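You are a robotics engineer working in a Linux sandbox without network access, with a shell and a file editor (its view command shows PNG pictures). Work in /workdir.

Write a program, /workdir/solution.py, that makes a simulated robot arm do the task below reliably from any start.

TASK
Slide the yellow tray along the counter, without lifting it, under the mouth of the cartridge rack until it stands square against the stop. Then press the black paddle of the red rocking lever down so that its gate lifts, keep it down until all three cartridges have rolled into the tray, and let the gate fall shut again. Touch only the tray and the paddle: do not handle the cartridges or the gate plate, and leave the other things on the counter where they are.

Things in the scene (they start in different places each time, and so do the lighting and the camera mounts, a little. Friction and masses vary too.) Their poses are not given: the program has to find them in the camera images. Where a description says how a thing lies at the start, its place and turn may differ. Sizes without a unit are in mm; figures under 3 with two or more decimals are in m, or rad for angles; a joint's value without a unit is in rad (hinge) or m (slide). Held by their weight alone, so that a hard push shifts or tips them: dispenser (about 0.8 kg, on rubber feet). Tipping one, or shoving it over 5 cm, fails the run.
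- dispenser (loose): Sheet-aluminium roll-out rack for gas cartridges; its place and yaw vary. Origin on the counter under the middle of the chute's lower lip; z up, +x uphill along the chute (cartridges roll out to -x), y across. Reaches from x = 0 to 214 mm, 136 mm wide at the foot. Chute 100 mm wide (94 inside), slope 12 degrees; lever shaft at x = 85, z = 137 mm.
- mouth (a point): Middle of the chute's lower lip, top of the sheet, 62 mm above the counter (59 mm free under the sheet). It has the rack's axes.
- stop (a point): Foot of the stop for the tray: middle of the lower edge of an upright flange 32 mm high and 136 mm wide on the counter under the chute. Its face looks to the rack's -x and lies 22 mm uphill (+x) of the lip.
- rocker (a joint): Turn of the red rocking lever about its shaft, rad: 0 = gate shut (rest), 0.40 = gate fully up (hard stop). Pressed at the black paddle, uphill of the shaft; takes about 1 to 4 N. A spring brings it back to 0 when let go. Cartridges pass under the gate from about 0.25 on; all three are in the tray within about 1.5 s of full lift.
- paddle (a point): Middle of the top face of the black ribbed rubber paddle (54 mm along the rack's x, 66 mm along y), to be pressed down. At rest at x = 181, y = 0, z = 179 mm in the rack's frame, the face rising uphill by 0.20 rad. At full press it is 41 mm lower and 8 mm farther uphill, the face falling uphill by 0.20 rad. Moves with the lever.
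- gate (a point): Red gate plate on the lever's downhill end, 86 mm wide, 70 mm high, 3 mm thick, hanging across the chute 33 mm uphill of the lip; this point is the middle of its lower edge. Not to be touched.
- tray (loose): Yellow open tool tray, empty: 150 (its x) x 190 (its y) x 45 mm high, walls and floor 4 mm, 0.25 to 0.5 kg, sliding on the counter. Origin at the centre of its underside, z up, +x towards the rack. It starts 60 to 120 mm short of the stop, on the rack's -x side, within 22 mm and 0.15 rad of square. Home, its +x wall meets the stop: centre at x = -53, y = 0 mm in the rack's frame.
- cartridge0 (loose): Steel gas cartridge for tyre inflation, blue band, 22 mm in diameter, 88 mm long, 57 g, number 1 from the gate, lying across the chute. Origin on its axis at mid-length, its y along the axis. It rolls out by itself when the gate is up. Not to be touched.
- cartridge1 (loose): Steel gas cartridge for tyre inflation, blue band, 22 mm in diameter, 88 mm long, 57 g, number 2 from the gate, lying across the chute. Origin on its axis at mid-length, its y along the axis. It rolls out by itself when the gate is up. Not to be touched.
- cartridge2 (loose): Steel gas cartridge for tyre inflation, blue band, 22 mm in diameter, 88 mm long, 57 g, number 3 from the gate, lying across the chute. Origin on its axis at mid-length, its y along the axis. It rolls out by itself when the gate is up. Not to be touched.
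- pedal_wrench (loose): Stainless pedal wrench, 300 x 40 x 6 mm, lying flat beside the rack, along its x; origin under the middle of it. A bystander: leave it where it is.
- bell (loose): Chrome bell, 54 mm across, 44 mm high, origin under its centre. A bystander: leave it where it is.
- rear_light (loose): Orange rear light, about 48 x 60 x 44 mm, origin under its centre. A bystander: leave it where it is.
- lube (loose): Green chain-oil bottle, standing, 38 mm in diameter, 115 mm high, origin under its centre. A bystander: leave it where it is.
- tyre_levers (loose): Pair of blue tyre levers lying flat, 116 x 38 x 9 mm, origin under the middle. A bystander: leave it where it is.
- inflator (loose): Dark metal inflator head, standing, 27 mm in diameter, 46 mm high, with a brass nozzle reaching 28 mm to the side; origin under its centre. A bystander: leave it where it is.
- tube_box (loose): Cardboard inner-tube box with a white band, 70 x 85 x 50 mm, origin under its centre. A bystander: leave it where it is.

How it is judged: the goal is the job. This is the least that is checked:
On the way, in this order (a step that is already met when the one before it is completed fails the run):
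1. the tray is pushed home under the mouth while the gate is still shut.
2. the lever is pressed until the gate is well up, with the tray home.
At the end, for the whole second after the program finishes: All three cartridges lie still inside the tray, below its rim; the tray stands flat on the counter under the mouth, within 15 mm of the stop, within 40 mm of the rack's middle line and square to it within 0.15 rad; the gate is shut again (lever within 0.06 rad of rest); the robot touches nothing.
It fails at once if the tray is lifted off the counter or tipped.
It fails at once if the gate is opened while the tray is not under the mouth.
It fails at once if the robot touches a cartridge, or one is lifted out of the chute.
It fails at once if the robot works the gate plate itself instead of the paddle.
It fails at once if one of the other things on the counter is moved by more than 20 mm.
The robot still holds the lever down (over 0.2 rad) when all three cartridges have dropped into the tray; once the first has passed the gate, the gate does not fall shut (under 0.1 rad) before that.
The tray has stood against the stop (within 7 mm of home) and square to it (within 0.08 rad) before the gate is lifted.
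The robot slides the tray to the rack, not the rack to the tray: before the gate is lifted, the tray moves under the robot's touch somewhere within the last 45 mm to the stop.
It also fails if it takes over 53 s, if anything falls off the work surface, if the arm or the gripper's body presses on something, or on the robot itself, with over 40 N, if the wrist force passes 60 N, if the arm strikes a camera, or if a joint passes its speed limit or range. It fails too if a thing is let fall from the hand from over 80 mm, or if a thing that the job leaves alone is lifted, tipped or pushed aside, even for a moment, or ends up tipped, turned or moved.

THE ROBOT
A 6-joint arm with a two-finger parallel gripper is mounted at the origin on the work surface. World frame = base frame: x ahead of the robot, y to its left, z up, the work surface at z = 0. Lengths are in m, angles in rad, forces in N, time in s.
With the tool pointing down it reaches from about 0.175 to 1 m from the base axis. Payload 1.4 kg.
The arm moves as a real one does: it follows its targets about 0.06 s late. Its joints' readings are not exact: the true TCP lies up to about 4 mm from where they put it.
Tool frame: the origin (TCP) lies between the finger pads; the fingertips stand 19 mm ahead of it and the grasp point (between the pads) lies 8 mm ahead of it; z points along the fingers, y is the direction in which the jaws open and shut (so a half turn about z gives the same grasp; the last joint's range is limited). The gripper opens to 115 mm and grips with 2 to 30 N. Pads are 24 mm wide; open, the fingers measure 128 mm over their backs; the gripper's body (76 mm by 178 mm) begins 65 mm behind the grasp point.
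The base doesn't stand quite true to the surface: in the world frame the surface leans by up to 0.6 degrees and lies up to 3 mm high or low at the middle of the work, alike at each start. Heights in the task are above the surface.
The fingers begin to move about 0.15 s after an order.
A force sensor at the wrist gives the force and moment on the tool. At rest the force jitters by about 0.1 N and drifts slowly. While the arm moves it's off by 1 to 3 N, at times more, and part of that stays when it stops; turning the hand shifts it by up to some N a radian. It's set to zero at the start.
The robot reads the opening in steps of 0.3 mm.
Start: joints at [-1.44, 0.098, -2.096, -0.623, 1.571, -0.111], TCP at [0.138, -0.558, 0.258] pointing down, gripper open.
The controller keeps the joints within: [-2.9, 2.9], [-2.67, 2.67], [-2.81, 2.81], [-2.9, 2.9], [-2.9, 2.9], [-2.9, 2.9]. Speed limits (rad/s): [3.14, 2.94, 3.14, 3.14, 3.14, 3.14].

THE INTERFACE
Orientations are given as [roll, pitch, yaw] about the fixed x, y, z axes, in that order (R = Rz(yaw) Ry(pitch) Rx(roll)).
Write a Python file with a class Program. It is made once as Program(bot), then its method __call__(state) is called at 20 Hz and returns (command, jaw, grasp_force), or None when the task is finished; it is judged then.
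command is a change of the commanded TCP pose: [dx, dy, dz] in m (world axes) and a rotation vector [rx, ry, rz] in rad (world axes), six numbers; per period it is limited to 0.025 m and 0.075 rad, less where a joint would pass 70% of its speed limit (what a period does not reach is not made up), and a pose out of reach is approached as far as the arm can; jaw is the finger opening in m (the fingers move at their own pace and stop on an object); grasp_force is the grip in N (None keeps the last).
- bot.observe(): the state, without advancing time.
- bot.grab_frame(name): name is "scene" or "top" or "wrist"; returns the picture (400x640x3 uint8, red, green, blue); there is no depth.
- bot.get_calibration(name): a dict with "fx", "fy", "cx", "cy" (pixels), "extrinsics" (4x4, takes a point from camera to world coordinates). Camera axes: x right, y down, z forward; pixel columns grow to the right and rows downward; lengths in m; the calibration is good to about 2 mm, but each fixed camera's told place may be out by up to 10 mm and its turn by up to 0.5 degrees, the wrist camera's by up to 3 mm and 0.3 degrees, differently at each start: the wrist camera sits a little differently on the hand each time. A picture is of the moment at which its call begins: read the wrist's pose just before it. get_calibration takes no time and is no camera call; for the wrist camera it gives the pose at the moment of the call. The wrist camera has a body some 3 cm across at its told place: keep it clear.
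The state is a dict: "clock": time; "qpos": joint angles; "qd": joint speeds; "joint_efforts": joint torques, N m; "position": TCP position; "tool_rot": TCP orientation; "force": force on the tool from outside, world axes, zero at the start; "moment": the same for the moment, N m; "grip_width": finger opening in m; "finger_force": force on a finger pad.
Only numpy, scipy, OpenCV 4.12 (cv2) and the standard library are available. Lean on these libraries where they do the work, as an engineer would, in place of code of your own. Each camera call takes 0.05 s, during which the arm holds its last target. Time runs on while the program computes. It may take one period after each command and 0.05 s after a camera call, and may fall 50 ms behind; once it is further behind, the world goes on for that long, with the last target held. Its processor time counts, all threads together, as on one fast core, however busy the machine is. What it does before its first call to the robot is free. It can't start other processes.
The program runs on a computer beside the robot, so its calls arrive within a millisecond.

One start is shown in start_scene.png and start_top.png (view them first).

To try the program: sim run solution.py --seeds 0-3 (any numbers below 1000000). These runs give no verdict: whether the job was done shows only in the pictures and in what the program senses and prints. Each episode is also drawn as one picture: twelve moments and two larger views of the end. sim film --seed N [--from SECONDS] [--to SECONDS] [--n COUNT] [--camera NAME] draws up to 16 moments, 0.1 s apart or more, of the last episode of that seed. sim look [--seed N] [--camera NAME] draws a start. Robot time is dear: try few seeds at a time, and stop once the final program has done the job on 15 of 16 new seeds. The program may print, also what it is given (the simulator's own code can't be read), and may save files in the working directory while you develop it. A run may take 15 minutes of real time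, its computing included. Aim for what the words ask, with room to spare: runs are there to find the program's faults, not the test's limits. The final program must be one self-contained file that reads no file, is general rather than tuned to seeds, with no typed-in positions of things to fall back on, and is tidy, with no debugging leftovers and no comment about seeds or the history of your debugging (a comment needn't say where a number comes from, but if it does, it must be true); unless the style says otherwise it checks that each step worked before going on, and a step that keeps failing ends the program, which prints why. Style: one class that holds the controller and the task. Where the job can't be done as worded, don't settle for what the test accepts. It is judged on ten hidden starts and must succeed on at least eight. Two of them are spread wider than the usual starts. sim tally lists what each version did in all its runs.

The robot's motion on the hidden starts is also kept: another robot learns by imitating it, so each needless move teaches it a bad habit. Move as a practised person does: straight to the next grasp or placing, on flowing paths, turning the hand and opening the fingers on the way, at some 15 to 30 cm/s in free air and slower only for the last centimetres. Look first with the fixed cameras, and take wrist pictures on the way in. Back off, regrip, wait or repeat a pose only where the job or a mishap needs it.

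View /workdir/start_scene.png

View /workdir/start_top.png

```bash
cd /workdir; ls -la; sim --help; sim run --help; sim look --help; sim film --help; nproc; python3 -c "import cv2,scipy,sys;print(cv2.__version__,scipy.__version__,sys.version)"; pip list 2>/dev/null
```

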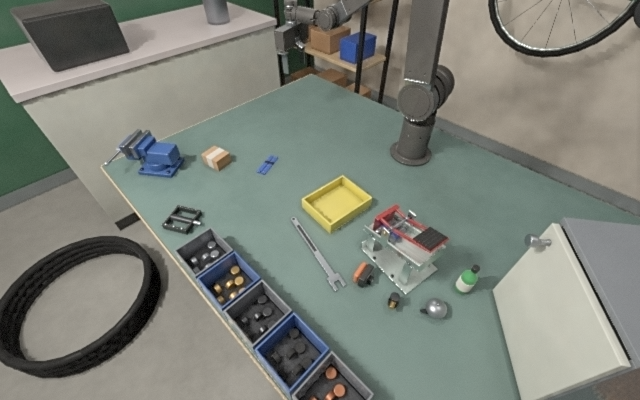

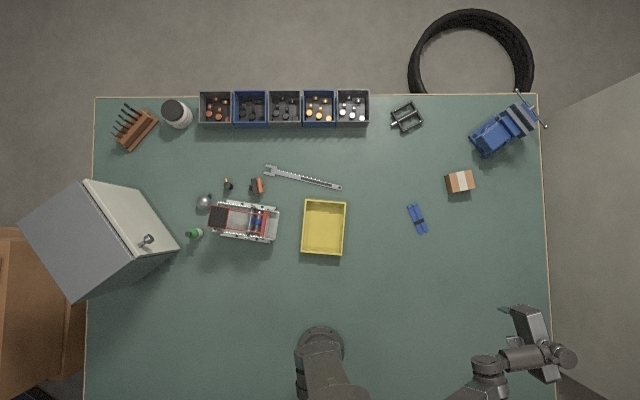

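```text
total 692
drwxr-xr-x  3 agent agent   4096 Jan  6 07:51 .
drwxr-xr-x 23 root  root    4096 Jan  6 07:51 ..
drwxr-xr-x  2 agent agent   4096 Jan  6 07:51 pics
-rw-r--r--  1 agent agent 353881 Jan  1  1970 start_scene.png
-rw-r--r--  1 agent agent 337437 Jan  1  1970 start_top.png
usage: sim [-h] {run,look,film,tally} ...

positional arguments:
  {run,look,film,tally}

options:
  -h, --help            show this help message and exit
usage: sim run [-h] [--seeds SEEDS] [--film] program

positional arguments:
  program

options:
  -h, --help     show this help message and exit
  --seeds SEEDS
  --film
usage: sim look [-h] [--seed SEED] [--camera CAMERA]

options:
  -h, --help       show this help message and exit
  --seed SEED
  --camera CAMERA
usage: sim film [-h] [--seed SEED] [--from START] [--to STOP] [--n N]
                [--camera CAMERA]

options:
  -h, --help       show this help message and exit
  --seed SEED
  --from START
  --to STOP
  --n N
  --camera CAMERA
4
4.12.0 1.16.1 3.13.15 (main, Aug  5 2026, 12:25:43) [GCC 15.3.0]
```

```bash
cd /workdir; ls pics; for s in 0 1 2 3 4 5; do sim look --seed $s --camera top; done; sim look --seed 0 --camera wrist; sim look --seed 0; ls pics; sim tally
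```

```text
picture: /workdir/pics/look_1.png
picture: /workdir/pics/look_2.png
picture: /workdir/pics/look_3.png
picture: /workdir/pics/look_4.png
picture: /workdir/pics/look_5.png
picture: /workdir/pics/look_6.png
picture: /workdir/pics/look_7.png
picture: /workdir/pics/look_8.png
look_1.png
look_2.png
look_3.png
look_4.png
look_5.png
look_6.png
look_7.png
look_8.png
no runs yet
```

```bash
cd /workdir; python3 -c "
import cv2,numpy as np
I=[cv2.imread(f'pics/look_{i}.png') for i in range(1,9)]
print([i.shape for i in I])
I=[cv2.resize(i,(640,400)) for i in I]
cv2.imwrite('m.png',np.vstack([np.hstack(I[i:i+2]) for i in (0,2,4,6)]))"
```

View /workdir/m.png

```text
[(400, 640, 3), (400, 640, 3), (400, 640, 3), (400, 640, 3), (400, 640, 3), (400, 640, 3), (400, 640, 3), (400, 640, 3)]
```

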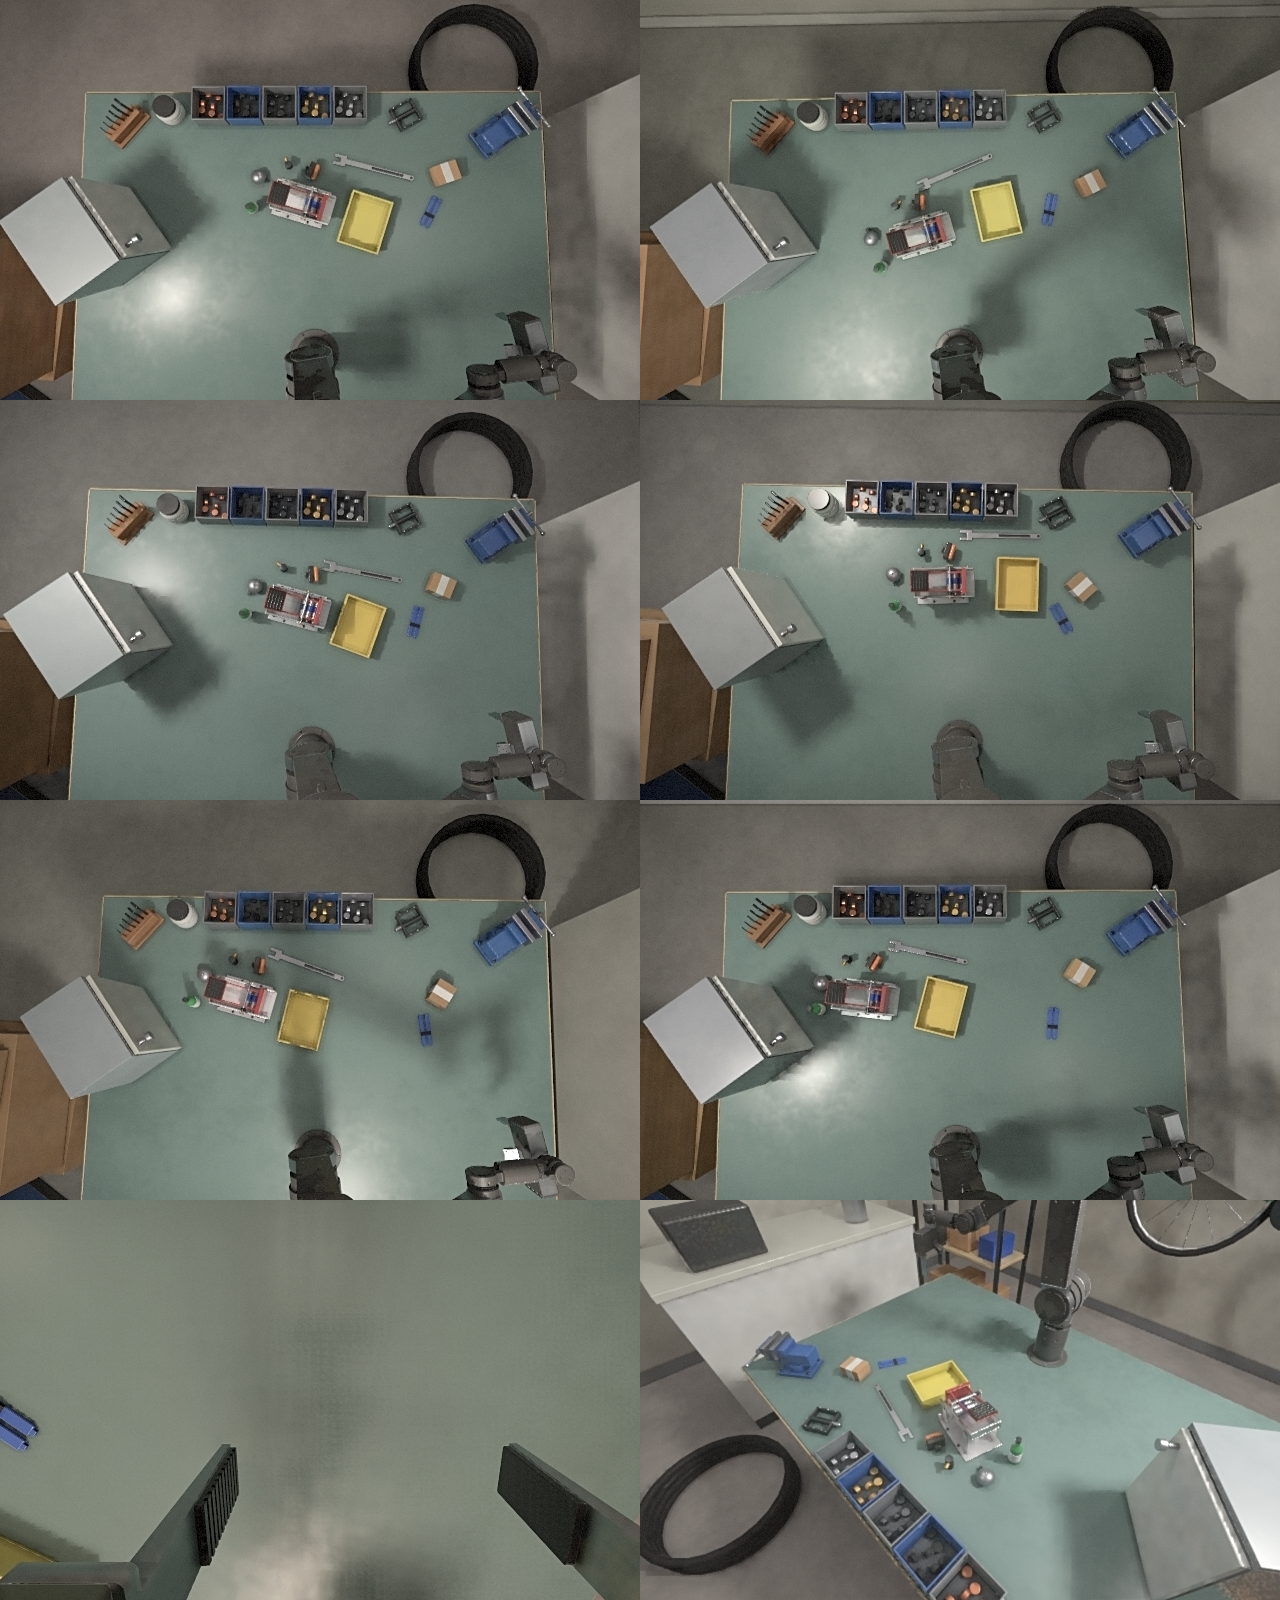

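```bash
cd /workdir; mkdir -p d; cat > probe0.py <<'E'
import numpy as np, cv2, pickle, time
class Program:
    def __init__(s,bot):
        s.bot=bot
    def __call__(s,st):
        np.set_printoptions(precision=4,suppress=True)
        print(st)
        o={}
        for n in ("top","scene","wrist"):
            c=s.bot.get_calibration(n); o[n]=(s.bot.grab_frame(n),c); print(n,c)
        pickle.dump(o,open('d/p0.pkl','wb'))
        return None
E
sim run probe0.py --seeds 0; ls d pics
```

```text
seed 0: ran (1.45 s)
  peaks (forces smoothed over 0.04 s; joint_speed as a share of its limit): {'wrist_N': 0.02, 'joint_speed': 0.0}
  printed:
    {'clock': 0.0, 'qpos': array([-1.4404,  0.0986, -2.0957, -0.6224,  1.5708, -0.1115]), 'qd': array([ 0.002 , -0.0011, -0.0035, -0.0015, -0.0036, -0.0002]), 'joint_efforts': array([  0.0876, -17.5718,  15.2471,  -2.2928,  -0.0007,   0.0065]), 'position': array([ 0.1377, -0.5582,  0.2571]), 'tool_rot': array([-3.1415,  0.001 , -1.329 ]), 'force': array([0., 0., 0.]), 'moment': array([-0.    , -0.0006,  0.0004]), 'finger_force': 0.0, 'grip_width': 0.11520399999999999}
    top {'fx': 345.4048935383996, 'fy': 345.4048935383996, 'cx': 319.3997491334669, 'cy': 200.2940524369536, 'extrinsics': array([[-0.0102, -0.998 ,  0.0626,  0.4707],
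           [-0.9999,  0.0102,  0.0002, -0.0204],
           [-0.0009, -0.0626, -0.998 ,  1.2672],
           [ 0.    ,  0.    ,  0.    ,  1.    ]])}
    scene {'fx': 301.2233503284921, 'fy': 301.2233503284921, 'cx': 319.438295605133, 'cy': 200.3867206252933, 'extrinsics': array([[-0.697 ,  0.5204, -0.4934,  0.9954],
           [ 0.7169,  0.522 , -0.4621,  0.4373],
           [ 0.0171, -0.6758, -0.7369,  0.8266],
           [ 0.    ,  0.    ,  0.    ,  1.    ]])}
    wrist {'fx': 369.43222372900965, 'fy': 369.43222372900965, 'cx': 320.434102057122, 'cy': 198.54997242118705, 'extrinsics': array([[-0.9708, -0.2314, -0.0635,  0.1745],
           [-0.24  ,  0.9359,  0.2579, -0.6227],
           [-0.0003,  0.2656, -0.9641,  0.3877],
           [ 0.    ,  0.    ,  0.    ,  1.    ]])}
1 run
d:
p0.pkl

pics:
look_1.png
look_2.png
look_3.png
look_4.png
look_5.png
look_6.png
look_7.png
look_8.png
```

```bash
cd /workdir; cat > probe1.py <<'E'
import numpy as np, cv2, pickle, time
from scipy.spatial.transform import Rotation as Rot
class Program:
    def __init__(s,bot):
        s.bot=bot; s.g=s.run(); s.o=[]
    def __call__(s,st):
        s.st=st
        return next(s.g,None)
    def snap(s,n):
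        c=s.bot.get_calibration(n); st=s.bot.observe(); s.o.append((n,s.bot.grab_frame(n),c,st))
    def go(s,p,yaw,jaw=0.115):
        p=np.array(p);R=Rot.from_euler('xyz',[np.pi,0,yaw])
        d=p-s.p; r=(R*s.R.inv()).as_rotvec()
        n=int(max(np.linalg.norm(d)/0.01,np.linalg.norm(r)/0.035,8))
        u=np.linspace(0,1,n+1);u=u*u*(3-2*u)
        for k in np.diff(u): yield np.r_[d*k,r*k],jaw,None
        for k in range(4): yield np.zeros(6),jaw,None
        s.p,s.R=p,R
        print(p,s.st['position'].round(4),s.st['qpos'].round(2),s.st['force'].round(2))
        s.snap('wrist')
    def run(s):
        s.p=s.st['position'].copy(); s.R=Rot.from_euler('xyz',s.st['tool_rot'])
        s.snap('top');s.snap('scene')
        y=-1.57-0.25
        yield from s.go([0.40,-0.22,0.26],y)
        yield from s.go([0.42,-0.10,0.26],y)
        yield from s.go([0.46,0.03,0.26],y,0.0)
        yield from s.go([0.48,0.14,0.26],y,0.0)
        yield from s.go([0.36,0.10,0.26],y,0.0)
        yield from s.go([0.58,0.05,0.26],y,0.0)
        pickle.dump(s.o,open('d/p1.pkl','wb'))
E
sim run probe1.py --seeds 0; python3 -c "
import pickle,cv2,numpy as np
o=pickle.load(open('d/p1.pkl','rb'))
I=[x[1][...,::-1] for x in o[2:]]
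cv2.imwrite('m.png',np.vstack([np.hstack(I[i:i+2]) for i in (0,2,4)]))
a=cv2.resize(o[0][1][140:270,230:430,::-1],None,fx=6,fy=6,interpolation=cv2.INTER_CUBIC)
b=cv2.resize(o[1][1][150:290,220:420,::-1],None,fx=6,fy=6,interpolation=cv2.INTER_CUBIC)
cv2.imwrite('m2.png',np.vstack([a,b]))
"
```

View /workdir/m.png

View /workdir/m2.png

```text
seed 0: ran (8.56 s, 0.06 s of it while the program computed)
  peaks (forces smoothed over 0.04 s; joint_speed as a share of its limit): {'wrist_N': 1.35, 'joint_speed': 0.33}
  printed:
    [ 0.4  -0.22  0.26] [ 0.3999 -0.2195  0.2605] [-0.64 -0.19 -2.36 -0.6   1.57  1.18] [ 0.28 -0.1  -0.18]
    [ 0.42 -0.1   0.26] [ 0.4202 -0.1     0.2608] [-0.38 -0.26 -2.41 -0.58  1.57  1.44] [ 0.47 -0.35 -0.15]
    [0.46 0.03 0.26] [0.46   0.0297 0.2599] [-0.07 -0.18 -2.35 -0.6   1.57  1.75] [ 0.46 -0.15 -0.05]
    [0.48 0.14 0.26] [0.4798 0.1397 0.2601] [ 0.16 -0.08 -2.27 -0.62  1.57  1.98] [ 0.36 -0.31 -0.2 ]
    [0.36 0.1  0.26] [0.3607 0.0993 0.2618] [ 0.1  -0.45 -2.52 -0.51  1.57  1.92] [ 0.7  -0.12  0.11]
    [0.58 0.05 0.26] [0.5795 0.05   0.2594] [-0.02  0.11 -2.08 -0.61  1.57  1.8 ] [ 0.17  0.06 -0.02]
seed 0 drawn, picture: /workdir/pics/film_2_0.png
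1 run
```

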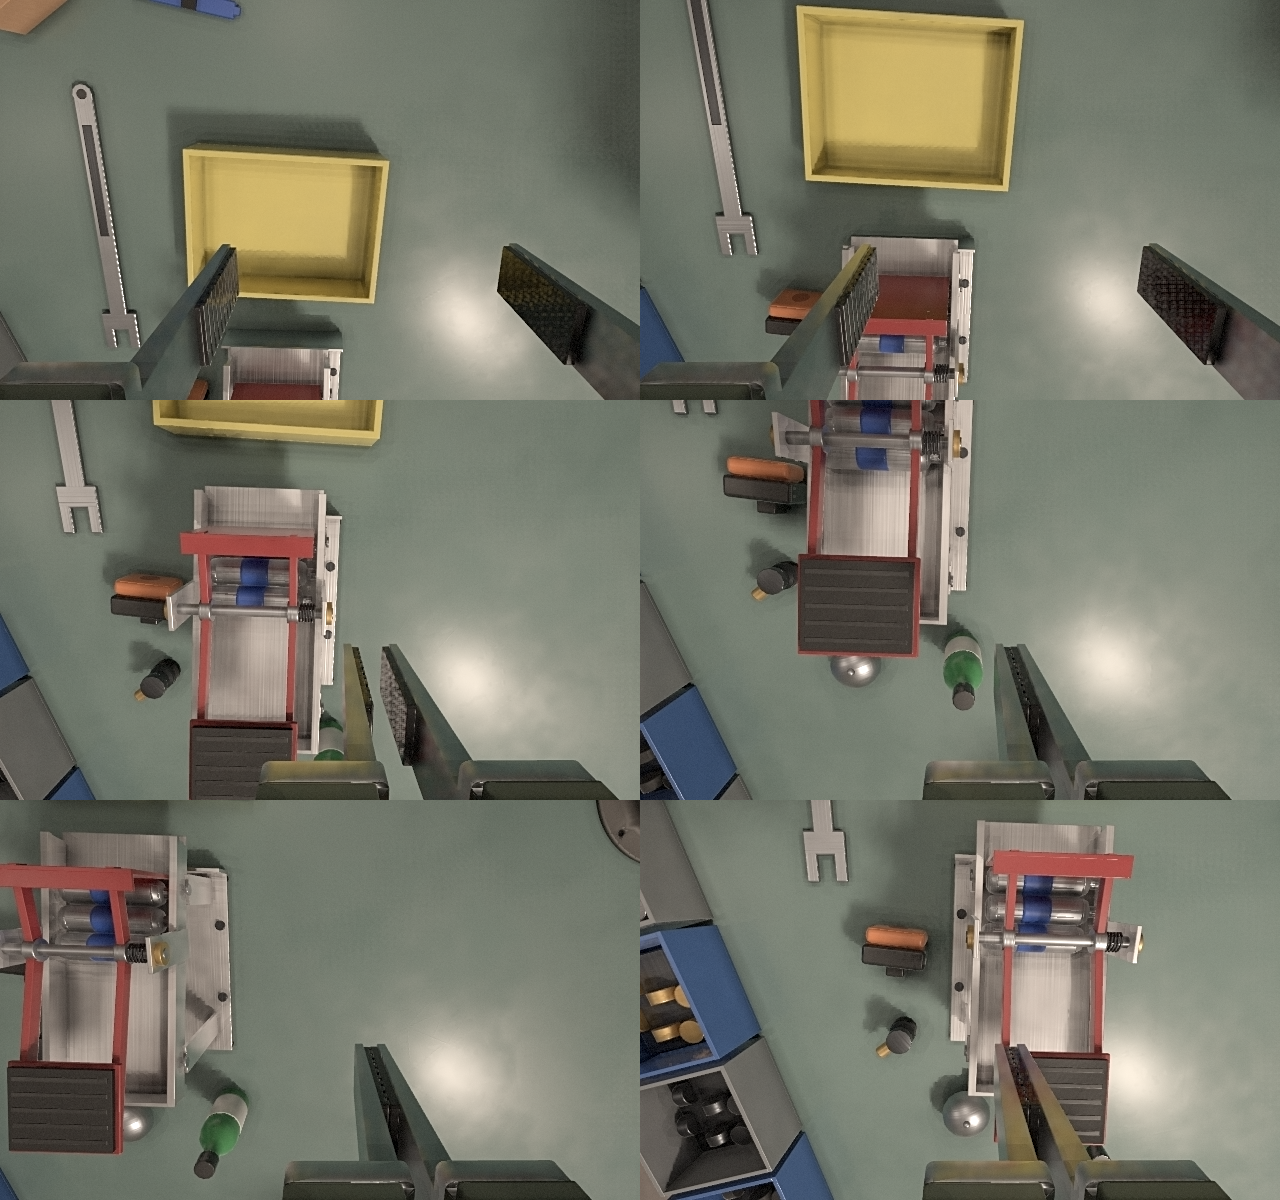

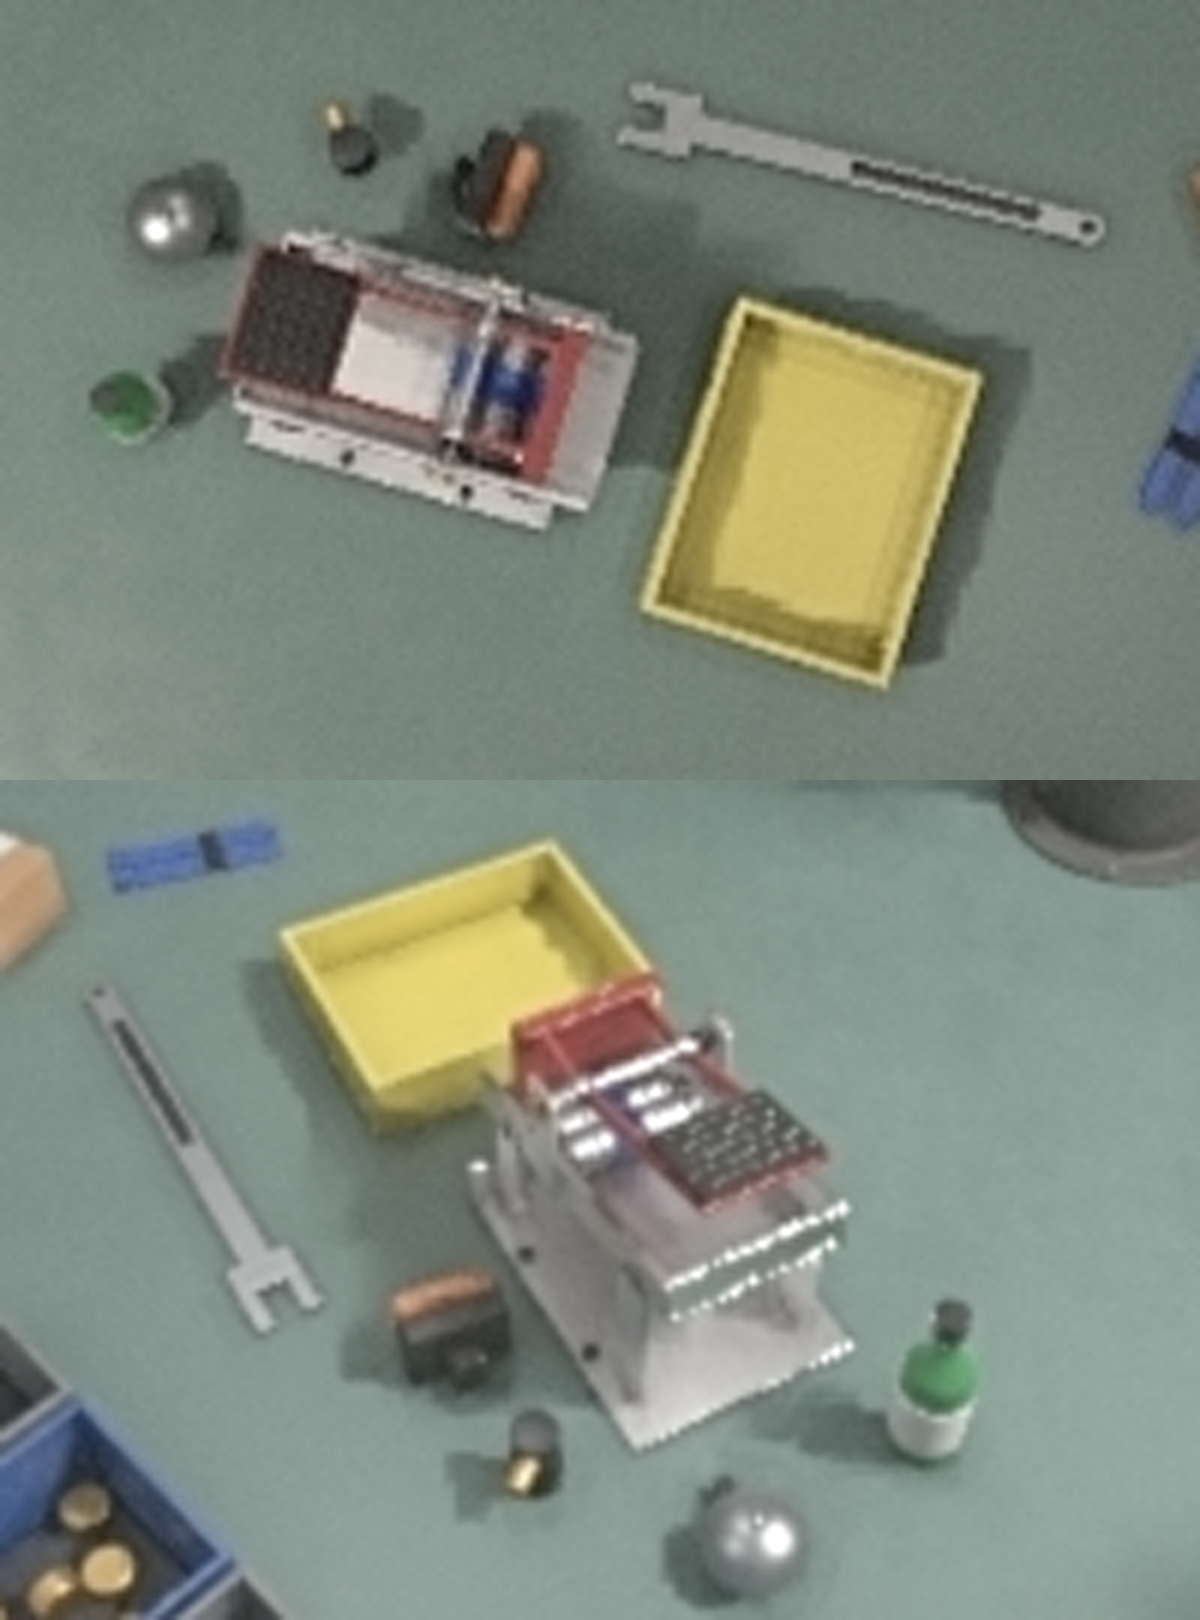

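```bash
cd /workdir; python3 -c "
import pickle,cv2,numpy as np
o=pickle.load(open('d/p1.pkl','rb'))
def z(i,x0,y0,w=280,h=400,k=3):
    a=cv2.resize(o[i][1][y0:y0+h,x0:x0+w,::-1],None,fx=k,fy=k,interpolation=cv2.INTER_CUBIC)
    for x in range(0,w,20): cv2.putText(a,str(x+x0),(x*k,12),0,.35,(0,255,255)); cv2.line(a,(x*k+1,14),(x*k+1,24),(0,255,255))
    for y in range(0,h,20): cv2.putText(a,str(y+y0),(12,y*k+4),0,.35,(0,255,255)); cv2.line(a,(0,y*k+1),(10,y*k+1),(0,255,255))
    return a
cv2.imwrite('m.png',np.hstack([z(6,0,0),z(7,260,0)]))
cv2.imwrite('m2.png',np.hstack([z(4,120,0),z(5,100,0)]))
"
```

View /workdir/m.png

View /workdir/m2.png

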